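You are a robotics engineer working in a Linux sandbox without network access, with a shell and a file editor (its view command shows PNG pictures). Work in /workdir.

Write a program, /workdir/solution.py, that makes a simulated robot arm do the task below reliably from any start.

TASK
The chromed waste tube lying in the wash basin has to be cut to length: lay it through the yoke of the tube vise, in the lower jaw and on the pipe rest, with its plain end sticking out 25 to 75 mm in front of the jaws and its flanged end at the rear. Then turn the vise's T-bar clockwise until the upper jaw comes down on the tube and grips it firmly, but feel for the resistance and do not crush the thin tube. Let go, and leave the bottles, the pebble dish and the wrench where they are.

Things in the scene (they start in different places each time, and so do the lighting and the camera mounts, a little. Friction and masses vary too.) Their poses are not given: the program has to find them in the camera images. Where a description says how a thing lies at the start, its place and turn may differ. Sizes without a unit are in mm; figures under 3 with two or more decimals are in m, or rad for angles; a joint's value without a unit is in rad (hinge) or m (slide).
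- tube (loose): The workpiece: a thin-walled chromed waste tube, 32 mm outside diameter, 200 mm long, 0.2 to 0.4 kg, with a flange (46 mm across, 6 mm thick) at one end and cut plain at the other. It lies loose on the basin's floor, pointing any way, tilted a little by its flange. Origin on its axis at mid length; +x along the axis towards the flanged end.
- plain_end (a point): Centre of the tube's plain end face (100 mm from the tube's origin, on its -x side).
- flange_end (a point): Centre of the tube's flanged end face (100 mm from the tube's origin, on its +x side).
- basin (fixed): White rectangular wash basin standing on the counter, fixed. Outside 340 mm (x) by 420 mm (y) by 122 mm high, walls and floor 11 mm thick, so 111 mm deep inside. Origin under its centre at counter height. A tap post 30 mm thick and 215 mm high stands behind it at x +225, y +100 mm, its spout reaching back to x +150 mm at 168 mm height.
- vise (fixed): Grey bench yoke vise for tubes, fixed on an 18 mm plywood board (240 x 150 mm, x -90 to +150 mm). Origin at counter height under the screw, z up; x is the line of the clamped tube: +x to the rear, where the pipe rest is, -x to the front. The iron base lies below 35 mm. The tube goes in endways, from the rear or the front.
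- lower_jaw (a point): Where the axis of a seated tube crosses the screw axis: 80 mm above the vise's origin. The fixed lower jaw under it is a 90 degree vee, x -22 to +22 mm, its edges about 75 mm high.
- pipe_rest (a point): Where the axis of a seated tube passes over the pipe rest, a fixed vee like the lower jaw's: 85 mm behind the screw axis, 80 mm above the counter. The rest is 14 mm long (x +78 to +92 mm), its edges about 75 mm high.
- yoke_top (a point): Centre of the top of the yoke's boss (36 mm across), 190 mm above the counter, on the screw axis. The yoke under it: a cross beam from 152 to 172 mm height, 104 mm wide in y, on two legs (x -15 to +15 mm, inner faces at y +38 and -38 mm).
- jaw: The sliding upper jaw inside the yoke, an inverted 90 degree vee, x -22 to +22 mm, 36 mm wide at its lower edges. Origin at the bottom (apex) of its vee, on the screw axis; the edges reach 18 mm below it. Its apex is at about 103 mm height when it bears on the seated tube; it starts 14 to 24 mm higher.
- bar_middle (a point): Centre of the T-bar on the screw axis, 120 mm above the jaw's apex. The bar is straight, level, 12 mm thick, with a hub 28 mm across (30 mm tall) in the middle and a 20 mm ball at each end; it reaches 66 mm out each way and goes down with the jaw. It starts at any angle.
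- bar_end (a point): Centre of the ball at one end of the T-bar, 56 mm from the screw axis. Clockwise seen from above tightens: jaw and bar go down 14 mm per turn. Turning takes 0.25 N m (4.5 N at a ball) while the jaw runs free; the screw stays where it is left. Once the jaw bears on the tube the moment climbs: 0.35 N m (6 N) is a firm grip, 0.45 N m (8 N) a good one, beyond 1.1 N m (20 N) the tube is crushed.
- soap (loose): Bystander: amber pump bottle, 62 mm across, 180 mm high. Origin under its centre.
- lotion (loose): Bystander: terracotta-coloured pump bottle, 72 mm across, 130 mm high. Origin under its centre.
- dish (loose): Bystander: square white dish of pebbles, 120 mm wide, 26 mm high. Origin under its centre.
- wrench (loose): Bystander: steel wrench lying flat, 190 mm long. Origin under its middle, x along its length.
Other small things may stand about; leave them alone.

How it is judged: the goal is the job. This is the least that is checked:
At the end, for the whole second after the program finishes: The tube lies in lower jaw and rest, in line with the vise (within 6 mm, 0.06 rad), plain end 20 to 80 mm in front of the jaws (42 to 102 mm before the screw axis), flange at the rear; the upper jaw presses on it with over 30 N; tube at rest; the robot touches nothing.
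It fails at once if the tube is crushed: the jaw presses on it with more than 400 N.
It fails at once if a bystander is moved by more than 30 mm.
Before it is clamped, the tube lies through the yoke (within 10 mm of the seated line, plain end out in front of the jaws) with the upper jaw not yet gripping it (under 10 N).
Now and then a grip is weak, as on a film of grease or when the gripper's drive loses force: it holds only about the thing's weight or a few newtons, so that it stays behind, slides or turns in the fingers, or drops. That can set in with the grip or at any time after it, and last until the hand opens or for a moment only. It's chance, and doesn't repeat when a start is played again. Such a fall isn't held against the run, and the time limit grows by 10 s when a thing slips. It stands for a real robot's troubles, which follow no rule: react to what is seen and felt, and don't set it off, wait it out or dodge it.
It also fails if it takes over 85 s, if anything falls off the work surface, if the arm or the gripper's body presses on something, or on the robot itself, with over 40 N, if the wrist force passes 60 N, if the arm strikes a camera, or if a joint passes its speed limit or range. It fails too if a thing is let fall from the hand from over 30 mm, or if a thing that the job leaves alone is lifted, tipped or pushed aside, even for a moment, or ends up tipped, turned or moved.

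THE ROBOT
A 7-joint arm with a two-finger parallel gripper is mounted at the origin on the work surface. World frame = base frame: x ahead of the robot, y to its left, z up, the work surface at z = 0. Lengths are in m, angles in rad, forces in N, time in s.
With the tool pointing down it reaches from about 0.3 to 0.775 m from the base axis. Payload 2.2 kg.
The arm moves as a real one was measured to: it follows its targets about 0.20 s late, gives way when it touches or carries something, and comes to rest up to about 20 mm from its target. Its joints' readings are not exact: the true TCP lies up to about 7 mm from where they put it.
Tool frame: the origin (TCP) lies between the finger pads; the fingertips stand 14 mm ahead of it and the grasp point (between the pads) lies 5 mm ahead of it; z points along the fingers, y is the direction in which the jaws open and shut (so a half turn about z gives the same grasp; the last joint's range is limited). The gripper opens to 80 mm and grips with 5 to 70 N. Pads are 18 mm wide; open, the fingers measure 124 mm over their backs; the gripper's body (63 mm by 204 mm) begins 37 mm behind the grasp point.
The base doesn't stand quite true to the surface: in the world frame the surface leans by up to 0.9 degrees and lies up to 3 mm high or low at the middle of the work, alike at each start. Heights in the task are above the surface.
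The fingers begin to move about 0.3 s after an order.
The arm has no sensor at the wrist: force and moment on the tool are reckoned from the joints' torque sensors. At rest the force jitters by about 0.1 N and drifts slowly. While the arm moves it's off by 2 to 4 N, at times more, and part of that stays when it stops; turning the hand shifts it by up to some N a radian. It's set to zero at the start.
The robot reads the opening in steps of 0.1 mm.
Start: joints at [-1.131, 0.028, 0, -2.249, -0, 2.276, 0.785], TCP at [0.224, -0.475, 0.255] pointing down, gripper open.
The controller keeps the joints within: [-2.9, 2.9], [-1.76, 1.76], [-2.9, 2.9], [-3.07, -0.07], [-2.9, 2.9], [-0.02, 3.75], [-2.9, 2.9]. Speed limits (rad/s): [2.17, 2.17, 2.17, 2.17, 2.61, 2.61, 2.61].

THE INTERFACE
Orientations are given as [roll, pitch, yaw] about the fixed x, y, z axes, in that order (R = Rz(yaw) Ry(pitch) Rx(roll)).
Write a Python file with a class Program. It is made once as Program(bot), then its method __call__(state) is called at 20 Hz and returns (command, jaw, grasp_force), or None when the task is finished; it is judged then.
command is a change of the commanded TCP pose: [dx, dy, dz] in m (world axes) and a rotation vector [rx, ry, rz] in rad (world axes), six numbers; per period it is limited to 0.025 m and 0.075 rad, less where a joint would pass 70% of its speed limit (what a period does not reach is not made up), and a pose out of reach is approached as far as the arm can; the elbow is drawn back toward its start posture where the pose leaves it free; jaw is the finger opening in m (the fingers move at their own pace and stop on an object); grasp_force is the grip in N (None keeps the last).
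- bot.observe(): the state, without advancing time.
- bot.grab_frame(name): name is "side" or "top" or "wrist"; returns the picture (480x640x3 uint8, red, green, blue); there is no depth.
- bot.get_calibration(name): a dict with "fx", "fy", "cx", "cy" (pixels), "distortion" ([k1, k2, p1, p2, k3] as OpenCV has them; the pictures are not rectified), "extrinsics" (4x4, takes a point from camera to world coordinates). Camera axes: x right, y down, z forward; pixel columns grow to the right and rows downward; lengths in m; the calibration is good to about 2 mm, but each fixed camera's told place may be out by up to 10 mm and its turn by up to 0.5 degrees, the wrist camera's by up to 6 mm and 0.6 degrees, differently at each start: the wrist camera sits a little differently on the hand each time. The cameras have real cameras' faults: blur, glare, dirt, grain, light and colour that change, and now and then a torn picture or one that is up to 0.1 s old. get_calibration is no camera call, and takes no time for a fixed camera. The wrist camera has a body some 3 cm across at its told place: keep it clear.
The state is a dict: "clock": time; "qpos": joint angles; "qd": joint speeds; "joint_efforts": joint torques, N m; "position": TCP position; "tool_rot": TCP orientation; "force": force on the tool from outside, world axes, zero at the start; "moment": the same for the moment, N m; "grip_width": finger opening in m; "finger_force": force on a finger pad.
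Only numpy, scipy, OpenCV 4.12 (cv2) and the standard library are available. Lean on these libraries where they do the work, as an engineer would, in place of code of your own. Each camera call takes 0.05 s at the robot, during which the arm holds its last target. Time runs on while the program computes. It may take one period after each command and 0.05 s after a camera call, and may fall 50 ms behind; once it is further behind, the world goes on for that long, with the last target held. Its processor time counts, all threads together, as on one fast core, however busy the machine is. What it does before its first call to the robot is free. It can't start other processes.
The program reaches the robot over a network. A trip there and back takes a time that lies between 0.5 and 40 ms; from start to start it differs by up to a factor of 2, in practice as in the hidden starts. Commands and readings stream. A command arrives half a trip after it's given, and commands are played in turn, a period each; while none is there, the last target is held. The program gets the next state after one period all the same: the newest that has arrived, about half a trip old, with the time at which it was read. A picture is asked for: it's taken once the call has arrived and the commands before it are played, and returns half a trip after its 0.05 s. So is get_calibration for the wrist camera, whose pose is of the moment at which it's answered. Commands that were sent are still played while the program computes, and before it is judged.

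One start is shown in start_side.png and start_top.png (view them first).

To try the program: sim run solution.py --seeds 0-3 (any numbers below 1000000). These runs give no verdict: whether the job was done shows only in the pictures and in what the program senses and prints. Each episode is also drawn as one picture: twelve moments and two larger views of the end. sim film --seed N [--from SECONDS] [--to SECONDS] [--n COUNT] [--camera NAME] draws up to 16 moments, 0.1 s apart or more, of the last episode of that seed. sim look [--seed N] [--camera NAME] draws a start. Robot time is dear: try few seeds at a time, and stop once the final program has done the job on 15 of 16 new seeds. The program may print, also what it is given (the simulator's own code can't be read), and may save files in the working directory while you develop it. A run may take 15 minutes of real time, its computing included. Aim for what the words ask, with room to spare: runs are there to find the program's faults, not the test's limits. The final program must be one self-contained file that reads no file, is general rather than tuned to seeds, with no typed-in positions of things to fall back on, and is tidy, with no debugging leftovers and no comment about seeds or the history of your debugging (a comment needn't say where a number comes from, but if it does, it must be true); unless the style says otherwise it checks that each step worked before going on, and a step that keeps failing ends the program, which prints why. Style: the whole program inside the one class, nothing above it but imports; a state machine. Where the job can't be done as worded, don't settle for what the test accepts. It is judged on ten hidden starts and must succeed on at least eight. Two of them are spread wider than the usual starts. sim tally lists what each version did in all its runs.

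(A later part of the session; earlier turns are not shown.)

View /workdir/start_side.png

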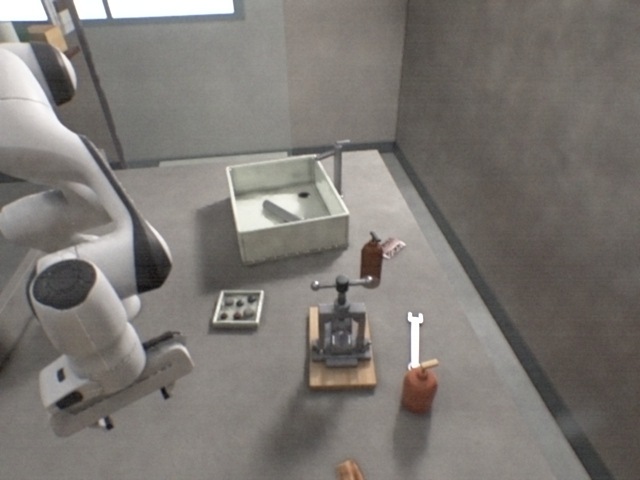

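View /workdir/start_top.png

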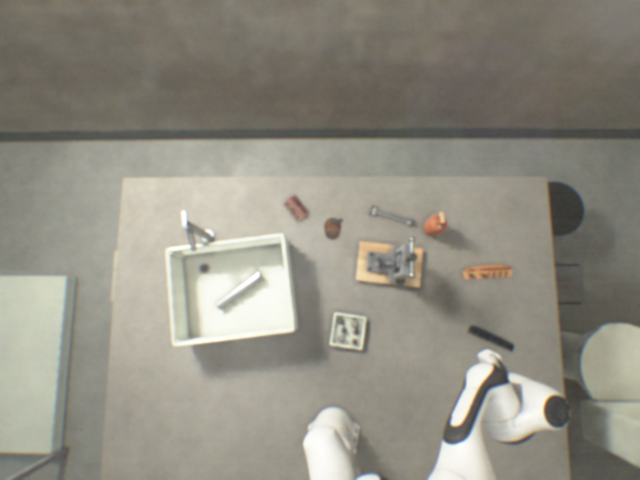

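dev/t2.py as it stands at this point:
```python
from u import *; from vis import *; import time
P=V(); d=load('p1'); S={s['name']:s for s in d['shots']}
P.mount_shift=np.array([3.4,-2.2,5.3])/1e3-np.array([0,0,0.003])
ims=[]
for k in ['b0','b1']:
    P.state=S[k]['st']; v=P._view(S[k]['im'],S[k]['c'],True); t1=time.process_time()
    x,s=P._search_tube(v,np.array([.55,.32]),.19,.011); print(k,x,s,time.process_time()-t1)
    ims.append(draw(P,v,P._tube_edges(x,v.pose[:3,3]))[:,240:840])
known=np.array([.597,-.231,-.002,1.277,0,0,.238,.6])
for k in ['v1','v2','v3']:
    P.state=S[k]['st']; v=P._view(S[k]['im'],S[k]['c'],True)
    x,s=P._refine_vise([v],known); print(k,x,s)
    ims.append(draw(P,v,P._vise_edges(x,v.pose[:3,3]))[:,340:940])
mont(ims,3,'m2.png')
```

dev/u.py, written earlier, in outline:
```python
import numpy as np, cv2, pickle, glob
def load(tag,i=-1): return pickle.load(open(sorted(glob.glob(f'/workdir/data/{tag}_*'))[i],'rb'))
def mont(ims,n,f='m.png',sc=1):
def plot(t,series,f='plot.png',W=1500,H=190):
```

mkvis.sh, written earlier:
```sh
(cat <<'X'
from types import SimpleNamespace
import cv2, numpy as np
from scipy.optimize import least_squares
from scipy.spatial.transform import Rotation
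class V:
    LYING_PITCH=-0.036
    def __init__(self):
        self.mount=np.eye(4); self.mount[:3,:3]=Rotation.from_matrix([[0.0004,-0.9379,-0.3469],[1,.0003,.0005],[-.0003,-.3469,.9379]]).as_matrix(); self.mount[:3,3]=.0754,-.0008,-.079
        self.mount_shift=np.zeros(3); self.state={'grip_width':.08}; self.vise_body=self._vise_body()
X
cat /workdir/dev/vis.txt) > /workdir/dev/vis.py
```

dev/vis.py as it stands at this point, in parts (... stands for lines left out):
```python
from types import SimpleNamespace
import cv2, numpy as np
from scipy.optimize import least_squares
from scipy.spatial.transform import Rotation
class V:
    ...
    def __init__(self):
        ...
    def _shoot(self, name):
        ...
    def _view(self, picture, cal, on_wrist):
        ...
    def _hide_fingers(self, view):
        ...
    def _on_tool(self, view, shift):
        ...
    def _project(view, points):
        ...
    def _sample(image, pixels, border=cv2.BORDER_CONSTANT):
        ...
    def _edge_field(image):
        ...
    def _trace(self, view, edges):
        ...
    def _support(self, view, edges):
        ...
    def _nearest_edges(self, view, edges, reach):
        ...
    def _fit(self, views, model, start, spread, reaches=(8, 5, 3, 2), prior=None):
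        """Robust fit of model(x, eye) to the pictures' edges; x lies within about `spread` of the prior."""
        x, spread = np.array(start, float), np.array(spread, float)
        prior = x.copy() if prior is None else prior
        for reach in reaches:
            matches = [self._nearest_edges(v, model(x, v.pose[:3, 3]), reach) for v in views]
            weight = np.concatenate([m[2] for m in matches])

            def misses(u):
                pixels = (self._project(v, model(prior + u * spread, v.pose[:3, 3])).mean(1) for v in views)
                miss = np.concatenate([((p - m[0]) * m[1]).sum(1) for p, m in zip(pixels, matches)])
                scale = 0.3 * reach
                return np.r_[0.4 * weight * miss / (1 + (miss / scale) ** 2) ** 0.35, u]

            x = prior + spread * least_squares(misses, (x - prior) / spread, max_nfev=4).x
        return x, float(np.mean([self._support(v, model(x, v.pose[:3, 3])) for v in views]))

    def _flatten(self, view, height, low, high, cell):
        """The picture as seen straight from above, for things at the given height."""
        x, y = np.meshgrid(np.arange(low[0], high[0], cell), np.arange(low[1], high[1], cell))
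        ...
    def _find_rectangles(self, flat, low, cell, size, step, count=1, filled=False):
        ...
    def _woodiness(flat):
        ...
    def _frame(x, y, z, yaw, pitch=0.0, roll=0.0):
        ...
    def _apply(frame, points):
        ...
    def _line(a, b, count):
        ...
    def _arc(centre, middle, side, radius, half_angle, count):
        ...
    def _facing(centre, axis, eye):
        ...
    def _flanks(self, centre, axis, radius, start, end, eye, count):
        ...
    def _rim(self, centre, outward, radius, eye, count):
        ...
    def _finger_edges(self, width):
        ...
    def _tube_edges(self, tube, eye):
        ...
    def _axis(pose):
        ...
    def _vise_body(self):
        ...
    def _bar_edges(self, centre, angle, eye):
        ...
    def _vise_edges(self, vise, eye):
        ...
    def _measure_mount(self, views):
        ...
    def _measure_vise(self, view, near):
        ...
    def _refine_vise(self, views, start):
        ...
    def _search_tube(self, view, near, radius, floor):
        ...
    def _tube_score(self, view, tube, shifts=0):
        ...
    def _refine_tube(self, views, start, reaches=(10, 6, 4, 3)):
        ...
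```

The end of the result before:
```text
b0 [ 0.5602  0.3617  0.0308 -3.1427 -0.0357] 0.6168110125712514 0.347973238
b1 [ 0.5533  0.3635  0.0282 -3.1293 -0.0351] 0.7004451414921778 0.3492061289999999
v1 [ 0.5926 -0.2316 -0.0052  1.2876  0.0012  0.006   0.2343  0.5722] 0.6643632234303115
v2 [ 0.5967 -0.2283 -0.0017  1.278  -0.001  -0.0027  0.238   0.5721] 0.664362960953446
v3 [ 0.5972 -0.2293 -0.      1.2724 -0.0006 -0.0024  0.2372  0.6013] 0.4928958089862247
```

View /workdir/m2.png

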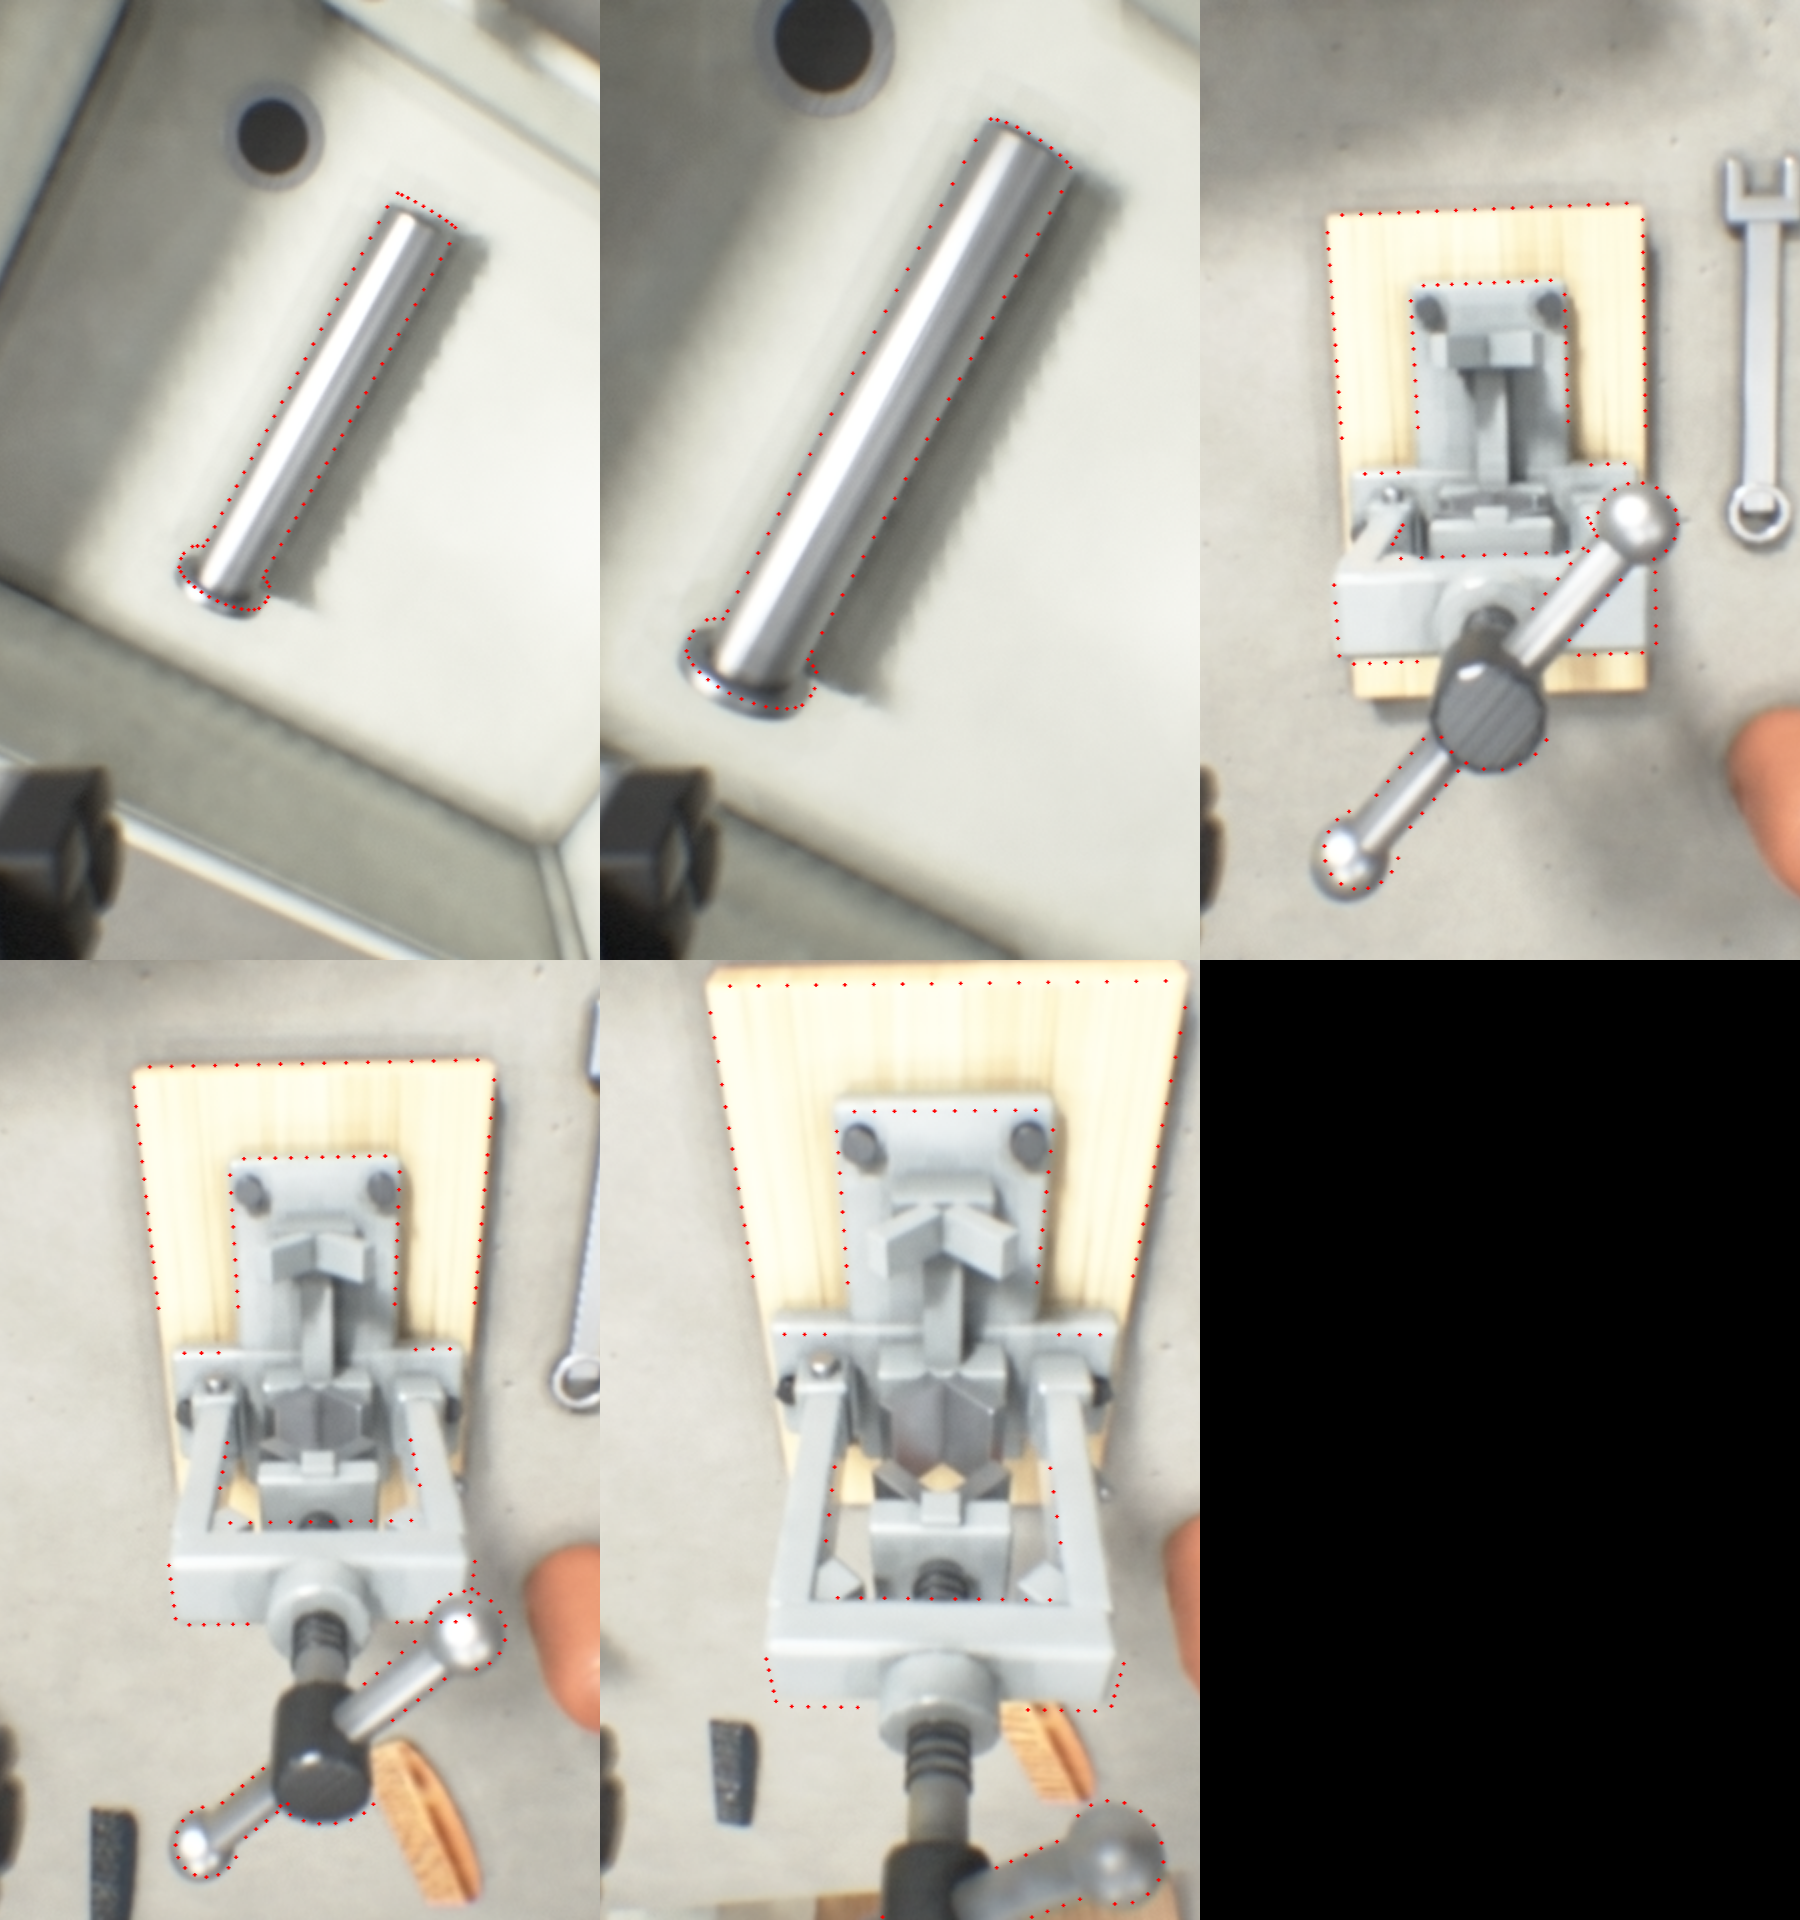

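```bash
cd /workdir/dev; python3 - <<'E'
s=open('vis.txt').read()
s=s.replace("least_squares(misses, (x - prior) / spread, max_nfev=4).x","least_squares(misses, (x - prior) / spread, method=\"lm\", xtol=1e-3, ftol=1e-3, max_nfev=60).x")
open('vis.txt','w').write(s)
E
sh mkvis.sh; python3 t2.py
cat > head.txt <<'E'
from collections import deque
from types import SimpleNamespace

import cv2
import numpy as np
from scipy.ndimage import uniform_filter1d
from scipy.optimize import least_squares
from scipy.spatial.transform import Rotation


class Program:
    PERIOD = 0.05
    LAG = 5
    OPEN = 0.08
    LYING_PITCH = -0.036
    GRASP_TILT = 0.42
    GRASP_OFFSET = 0.022

    def __init__(self, bot):
        cv2.setNumThreads(1)
        self.bot = bot
        self.vise_body = self._vise_body()
        self.mount_shift = np.zeros(3)
        self.jaw, self.grip = self.OPEN, 60.0
        self.trim = np.zeros(6)
        self.trimming = False
        self.wrenches = deque(maxlen=8)
        self.routine = None

    def __call__(self, state):
        self.state = state
        roll, pitch, yaw = state["tool_rot"]
        self.tool = self._frame(*state["position"], yaw, pitch, roll)
        self.wrenches.append(np.r_[state["force"], state["moment"]])
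        if self.routine is None:
            self.goal = np.r_[state["position"], yaw, pitch]
            self.sent = self.tool
            self.goals = deque([self.tool] * self.LAG, maxlen=self.LAG)
            self.routine = self._survey()
        while True:
            try:
                next(self.routine)
                return self._command(), self.jaw, self.grip
            except StopIteration as finished:
                if finished.value is None:
                    return None
                self.routine = finished.value()

E
cat > motion.txt <<'E'
    # ------------------------------------------------------------------ moving the arm
    # A hand pose is (x, y, z, yaw, tilt); a positive tilt leans the hand toward its camera.

    def _hand(self, pose):
        return self._frame(*pose, np.pi)

    @staticmethod
    def _difference(a, b):
        return np.r_[a[:3, 3] - b[:3, 3], Rotation.from_matrix(a[:3, :3] @ b[:3, :3].T).as_rotvec()]

    def _command(self):
        """The step toward the goal, with a slowly learnt trim against the arm's sag and friction."""
        if self.trimming:
            miss = self._difference(self.goals[0], self.tool)
            limit = np.repeat((0.025, 0.06), 3)
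            self.trim = np.clip(self.trim + 0.14 * np.clip(miss, -limit / 3, limit / 3), -limit, limit)
        target = self._hand(self.goal)
        self.goals.append(target.copy())
        target[:3, 3] += self.trim[:3]
        target[:3, :3] = Rotation.from_rotvec(self.trim[3:]).as_matrix() @ target[:3, :3]
        step = self._difference(target, self.sent)
        step /= max(1.0, np.linalg.norm(step[:3]) / 0.024, np.linalg.norm(step[3:]) / 0.073)
        sent = self.sent.copy()
        sent[:3, 3] += step[:3]
        sent[:3, :3] = Rotation.from_rotvec(step[3:]).as_matrix() @ sent[:3, :3]
        self.sent = sent
        return step

    def _move(self, *poses, speed=0.35, turn=1.35, exact=False, stop=None):
        """Go through the poses with rounded corners; False if `stop` cut the move short."""
        knots = np.array([self.goal, *poses])
        legs = np.diff(knots, axis=0)
        times = np.maximum(np.linalg.norm(legs[:, :3], axis=1) / speed, np.linalg.norm(legs[:, 3:], axis=1) / turn)
        times = np.r_[0, np.cumsum(times + 1e-6)] / self.PERIOD
        blend = 7 if speed > 0.1 else 3
        ticks = np.arange(-(blend // 2) + 1, np.ceil(times[-1]) + blend // 2 + 1)
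        path = np.column_stack([np.interp(ticks, times, column) for column in knots.T])
        self.trimming = exact
        for self.goal in uniform_filter1d(path, blend, axis=0, mode="nearest"):
            yield
            if stop and stop():
                return False
        self.goal = knots[-1]
        return True

    def _wait(self, seconds, stop=None):
        for _ in range(round(seconds / self.PERIOD)):
            yield
            if stop and stop():
                return False
        return True

    def _settle(self, tolerance=0.001, limit=1.5, stop=None):
        """Trim until the hand reads within `tolerance` of its goal; False if `stop` cut that short."""
        if not self.trimming and not (yield from self._wait(0.3, stop)):
            return False
        self.trimming = True
        for _ in range(round(limit / self.PERIOD)):
            yield
            if stop and stop():
                return False
            miss = self._difference(self._hand(self.goal), self.tool)
            if max(np.linalg.norm(miss[:3]), 0.12 * np.linalg.norm(miss[3:])) < tolerance:
                break
        self.trimming = False
        return True

    def _look(self):
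        """A wrist picture once the arm has come to rest."""
        self.trimming = False
        yield from self._wait(0.4)
        yield from self._wait(0.5, stop=lambda: np.abs(self.state["qd"]).max() < 0.02)
        return self._shoot("wrist")

    def _wrench(self, count=3):
        return np.mean(list(self.wrenches)[-count:], axis=0)

    def _aim(self, point, distance, yaw, tilt):
        """The hand pose from which the wrist camera has a point in the middle of its picture."""
        ahead = self._apply(self._hand((0, 0, 0, yaw, tilt)) @ self.mount, (0, 0, distance))
        return np.r_[np.asarray(point) - ahead, yaw, tilt]

    @staticmethod
    def _wrist_yaw(place, yaw):
        """The turn of `yaw` that keeps the last joint nearest the middle of its range."""
        middle = np.arctan2(place[1], place[0]) + np.pi / 4
        return middle + (yaw - middle + np.pi) % (2 * np.pi) - np.pi

E
cat > flow1.txt <<'E'
    def _survey(self):
        self.mount = np.linalg.inv(self.tool) @ np.array(self.bot.get_calibration("wrist")["extrinsics"])
        top = self._shoot("top"); self._shoot("side")
        low, high = np.array([0.2, -0.6]), np.array([0.9, 0.75])
        basin = self._find_rectangles(self._flatten(top, 0.122, low, high, 0.005), low, 0.005, (0.34, 0.42), np.radians(3))[0]
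        board = self._find_rectangles(self._woodiness(self._flatten(top, 0.018, low, high, 0.005)), low, 0.005, (0.24, 0.15), np.radians(4))[0]
        print(basin, board)
        b = np.array(board[1:3]); yaw = board[3]; e = np.array([np.cos(yaw), np.sin(yaw), 0]); o = np.r_[b, 0] - 0.03 * e
        self.label = 'vA'
        pose = self._aim(o + 0.02 * e + (0, 0, 0.1), 0.35, yaw, -0.2)
        yield from self._move(self.goal + (0.03, 0.02, 0.1, 0.4, 0), pose)
        va = yield from self._look()
        self.mount_shift, s = self._measure_mount([va]); print('mount', self.mount_shift, s)
        self.mount_shift -= (0.001, 0, 0.003)
        va.pose[:3, 3] += va.pose[:3, :3] @ self.mount[:3, :3].T @ self.mount_shift
        vise, s = self._measure_vise(va, b); print(vise, s)
        F = self._frame(*vise[:4]); yaw = vise[3]
        self.label = 'vB'
        yield from self._move(self._aim(self._apply(F, (0, 0, 0.11)), 0.34, yaw, 0.25))
        vb = yield from self._look()
        self.label = 'vC'
        yield from self._move(np.r_[self._apply(F, (0.14, 0, 0.21)), yaw, 0.42])
        vc = yield from self._look()
        vise, s = self._refine_vise([va, vb], vise); print(vise, s)
        self.vise = vise; F = self._frame(*vise[:4]); yaw = vise[3]
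        c = np.array(basin[1:3]); self.label = 'bA'
        yield from self._move(self.goal + (0, 0.03, 0.09, 0, 0), self._aim(np.r_[c, 0.03], 0.38, np.arctan2(c[1], c[0]) + np.pi / 4, -0.15))
        v = yield from self._look()
        tube, s = self._search_tube(v, c, 0.19, 0.011); print('tube', tube, s)
        ty = self._wrist_yaw(tube, tube[3]); self.label = 'bB'
        if abs(ty - np.arctan2(tube[1], tube[0]) - np.pi / 4) > 2.55: print('gap'); return
        yield from self._move(np.r_[tube[:3] + 0.04 * self._axis(tube) + (0, 0, 0.15), ty, 0.1])
        v = yield from self._look()
        tube = self._refine_tube([v], tube, (16, 8, 4, 3)); print('tube', tube, self._tube_score(v, tube))
        if not self.GO: return
        ty = self._wrist_yaw(tube, tube[3]); tilt = tube[4] + self.GRASP_TILT
        R = self._hand((0, 0, 0, ty, tilt))
        g = np.r_[tube[:3] + self.GRASP_OFFSET * self._axis(tube) - 0.004 * R[:3, 2], ty, tilt]
        self.jaw = 0.07
        yield from self._move(g + (0, 0, 0.03, 0, 0), speed=0.25)
        yield from self._settle(0.004)
        yield from self._move(g, speed=0.06, exact=True)
        yield from self._settle()
        self.label = 'pre'; self._shoot('wrist')
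        self.jaw = 0.0
        yield from self._wait(1.0)
        self.label = 'held0'; self._shoot('wrist'); print('w', self.state['grip_width'], self.state['finger_force'])
        yield from self._move(self.goal + (0, 0, 0.195, 0, 0), speed=0.25)
        self.label = 'held1'; yield from self._look()

        def at(x, z, pitch=0.0):
            ax = self._axis((0, 0, 0, yaw, pitch)); R = self._hand((0, 0, 0, yaw, pitch + self.GRASP_TILT))
            return np.r_[self._apply(F, (x, 0, z)) + (0.1 + self.GRASP_OFFSET) * ax - 0.004 * R[:3, 2], yaw, pitch + self.GRASP_TILT]
        z = 0.080 + (vise[6] - 0.223) / 2
        yield from self._move(at(0.085, 0.225), at(0.04, 0.185), at(0.04, z + 0.01, -0.05))
        yield from self._move(at(0.036, z, -0.05), speed=0.05)
        yield from self._settle()
        self.label = 'held2'; self._shoot('wrist')
        f0 = self._wrench(6)
        hit = lambda: np.linalg.norm((self._wrench() - f0)[:3]) > 9
        ok = yield from self._move(at(-0.022, z - 0.001, -0.05), at(-0.05, z - 0.002, -0.04), at(-0.062, z - 0.002, 0), speed=0.04, exact=True, stop=hit)
        print('inserted', ok, self.state['clock'])
        if not ok: return
        yield from self._settle()
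        f0 = self._wrench(4)
        yield from self._move(at(-0.062, 0.066), speed=0.01, stop=lambda: (self._wrench() - f0)[2] > 7)
        yield from self._wait(0.3)
        print('seat', self._apply(np.linalg.inv(F) @ self.tool, (0, 0, 0.004)))
        self.label = 'held3'; self._shoot('wrist')
        self.jaw = 0.06
        yield from self._wait(0.8)
        self.label = 'free'; self._shoot('wrist')
        self.trim *= 0.5
        yield from self._move(np.r_[self._apply(F, (0.10, 0, 0.14)), yaw, 0.42], np.r_[self._apply(F, (0.14, 0, 0.21)), yaw, 0.42], speed=0.2)
        self.jaw = 0.08
        self.label = 'tC'; yield from self._look()
        yield from self._move(self._aim(self._apply(F, (0, 0, 0.11)), 0.34, yaw, 0.25))
        self.label = 'tB'; yield from self._look()
        self.jaw = 0
        h, a = vise[6], vise[7]
        def orbit(t, dz=0):
            return np.r_[F[:3, 3] + (0.046 * np.cos(t), 0.046 * np.sin(t), max(h - 0.014 * max(a - t, 0) / 2 / np.pi, 0.221) + 0.002 + dz), yaw, 0]
        t = a + np.pi / 2
        yield from self._move(orbit(t, 0.05), speed=0.25)
        yield from self._move(orbit(t), speed=0.1)
        yield from self._settle(0.002)
        f0 = self._wrench(6)
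        print('turn', self.state['clock'], 'expect', (h - 0.223) / 0.014 * 2 * np.pi)
        while a - t < 14:
            left = (h - 0.223) / 0.014 * 2 * np.pi - (a - t)
            t -= self.PERIOD * (1.4 if left > 1.5 else 0.4)
            self.goal = orbit(t); yield
            w = self._wrench() - f0; r = self.tool[:3, 3] - F[:3, 3]
            if w[5] + r[0] * w[4 - 3] - r[1] * w[0] > 0.65: break
        print('stopped', self.state['clock'], a - t)
        yield from self._wait(1.0)
        for i in range(20):
            t += 0.03; self.goal = orbit(t); yield
        yield from self._wait(0.6)
        yield from self._move(orbit(t, 0.06), speed=0.1)
        yield from self._move(self._aim(self._apply(F, (0, 0, 0.11)), 0.34, yaw, 0.25))
        self.label = 'tE'; yield from self._look()

E
cat > hook.txt <<'E'


import pickle, time
_P = Program
class Program(_P):
    GO = True; TAG = 'r'; label = ''
    def __init__(s, bot):
        _P.__init__(s, bot); s.L = []; s.S = []; np.set_printoptions(precision=4, suppress=True, linewidth=170); s.last = None
    def _view(s, picture, cal, w):
        s.S.append(dict(name=s.label if w else 'fixed', stage=s.routine.__name__, im=picture, c=cal, st=s.state, shift=s.mount_shift.copy(), held=getattr(s, 'held', None)))
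        return _P._view(s, picture, cal, w)
    def __call__(s, st):
        try: r = _P.__call__(s, st)
        except Exception:
            import traceback; traceback.print_exc(); print(traceback.format_exc()); r = None
        if s.routine.__name__ != s.last: s.last = s.routine.__name__; print(f'[{st["clock"]:.1f}] {s.last}')
        s.L.append(dict(st, goal=s.goal.copy(), trim=s.trim.copy(), stage=s.last, jaw=s.jaw, dbg=getattr(s, 'dbg', None)))
        if r is None or (st['clock'] > 83 and not hasattr(s, 'saved')):
            s.saved = 1
            pickle.dump(dict(log=s.L, shots=s.S, vise=getattr(s, 'vise', None), mount=s.mount), open(f'/workdir/data/{s.TAG}_{time.time():.3f}.pkl', 'wb'))
        return r
E
cat head.txt flow1.txt motion.txt vis.txt hook.txt > f1.py; cd ..; sim run dev/f1.py --seeds 0
```

```text
b0 [ 0.5601  0.3617  0.0308 -3.1426 -0.0357] 0.617271346698341 0.35486127199999995
b1 [ 0.5534  0.3636  0.0278 -3.1286 -0.0351] 0.7194199555901946 0.356805676
v1 [ 0.5921 -0.231  -0.004   1.2811  0.0032  0.0042  0.2374  0.5617] 0.6981944631730399
v2 [ 0.5967 -0.2283 -0.0017  1.278  -0.0011 -0.0028  0.238   0.5715] 0.6643794827433561
v3 [ 0.5974 -0.2304 -0.0005  1.2777 -0.0009 -0.0026  0.2373  0.6066] 0.4805694764422264
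seed 0: ran (71.22 s, 1.48 s of it while the program computed)
  peaks (forces smoothed over 0.04 s; joint_speed as a share of its limit): {'wrist_N': 41.9, 'joint_speed': 0.43}
  printed:
    (np.float32(0.84355), np.float64(0.55), np.float64(0.32000000000000006), np.float64(0.0)) (np.float32(0.6395502), np.float64(0.605), np.float64(-0.18999999999999995), np.float64(1.2566370614359172))
    [0.0] _survey
    mount [ 0.0038 -0.0022  0.0053] 0.8339829875297963
    [ 0.5917 -0.2316 -0.0045  1.2792  0.0047  0.0022  0.2407  0.5637] 0.7320599406073673
    [ 0.592  -0.232  -0.0048  1.2835  0.0047  0.0025  0.2393  0.565 ] 0.5447924384655112
    tube [ 0.5531  0.3584  0.0334 -3.1434 -0.0357] 0.7612796434229385
    tube [ 0.5522  0.3611  0.0355 -3.1353 -0.0287] 0.8888815944232358
    w 0.031143999999999998 59.95399670675397
    inserted True 28.55
    seat [ 0.0595 -0.0012  0.0825]
    turn 39.3667 expect 7.311895071400126
    stopped 65.0667 14.009203673204931
seed 0 drawn, picture: /workdir/pics/film_4_0.png
1 run
```

View /workdir/pics/film_4_0.png

```bash
cd /workdir/dev; cat > pl.py <<'E'
from u import *; import sys
from scipy.spatial.transform import Rotation as Rot
def show(d,t0,t1):
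    L=[l for l in d['log'] if t0<=l['clock']<=t1]; g=lambda k:np.array([l[k] for l in L]); v=d['vise']
    Rv=Rot.from_euler('z',-v[3]); p=Rv.apply(g('position')-v[:3]); gp=Rv.apply(g('goal')[:,:3]-v[:3]); F=g('force'); M=g('moment'); r=g('position')-v[:3]
    e=p-np.vstack([gp[:1]]*5+[gp[:-5]])
    plot(g('clock'),[('pos',p*1e3),('err',e*1e3),('trim',g('trim')[:,:3]*1e3),('F vise frame',Rv.apply(F)),('Mz,Maxis',np.c_[M[:,2],M[:,2]+r[:,0]*F[:,1]-r[:,1]*F[:,0]]),('width',g('grip_width')*1e3),('ff',g('finger_force'))],H=170)
if __name__=='__main__': show(load(sys.argv[1],int(sys.argv[2])),float(sys.argv[3]),float(sys.argv[4]))
E
python3 pl.py r -1 36 68; cp ../plot.png ../plot2.png;  python3 pl.py r -1 14 34; python3 -c "
from u import *
d=load('r'); mont([s['im'] for s in d['shots'][2:]],4,sc=.75); print([s['name'] for s in d['shots']])"
```

View /workdir/m.png

View /workdir/plot.png

View /workdir/plot2.png

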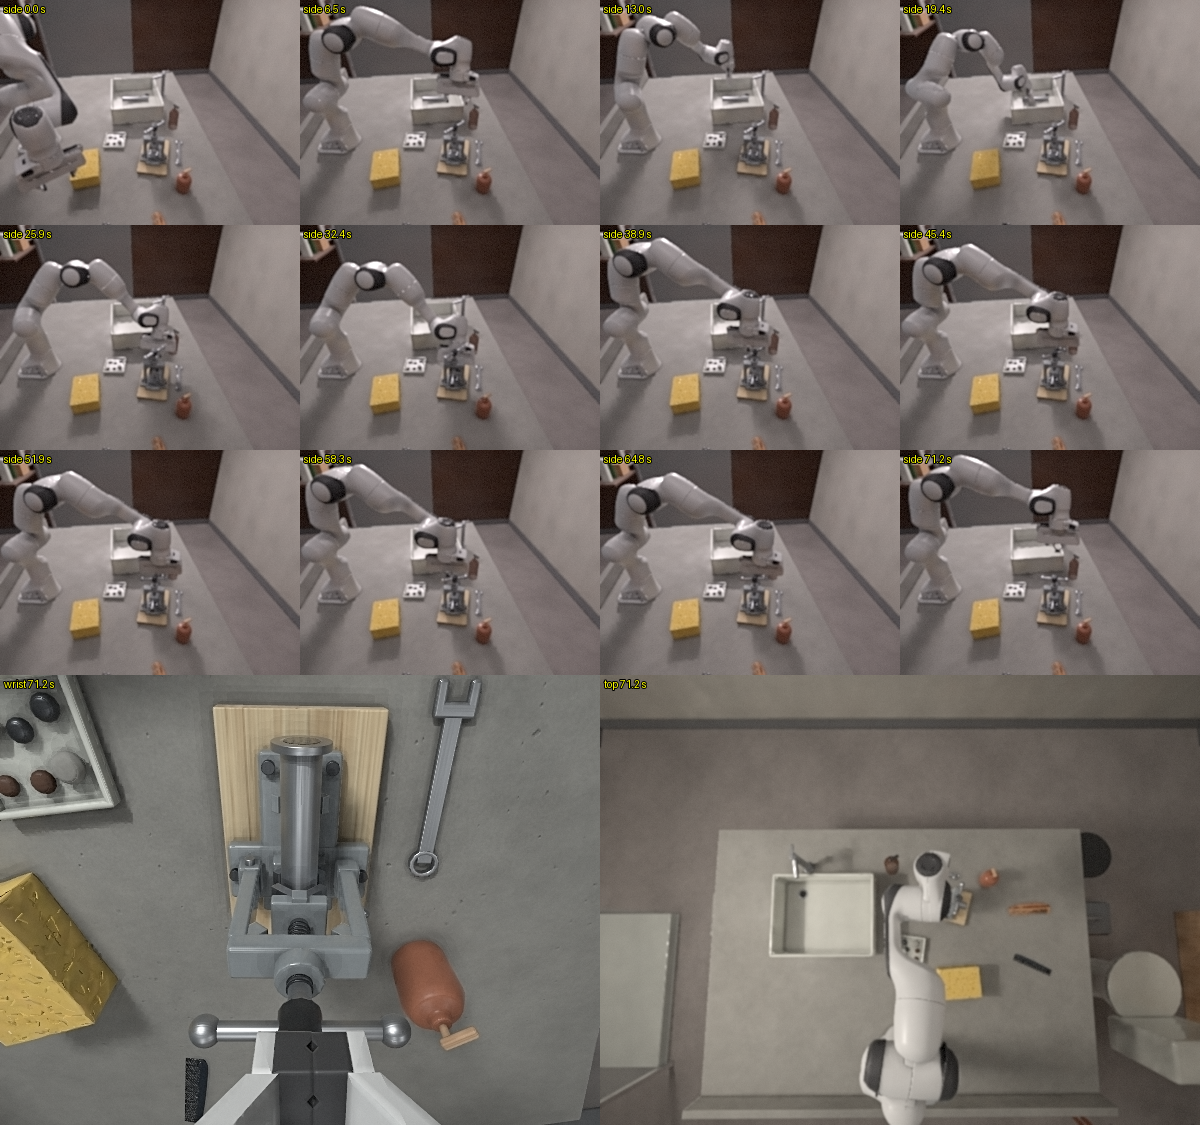

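```text
['fixed', 'fixed', 'vA', 'vB', 'vC', 'bA', 'bB', 'pre', 'held0', 'held1', 'held2', 'held3', 'free', 'tC', 'tB', 'tE']
```

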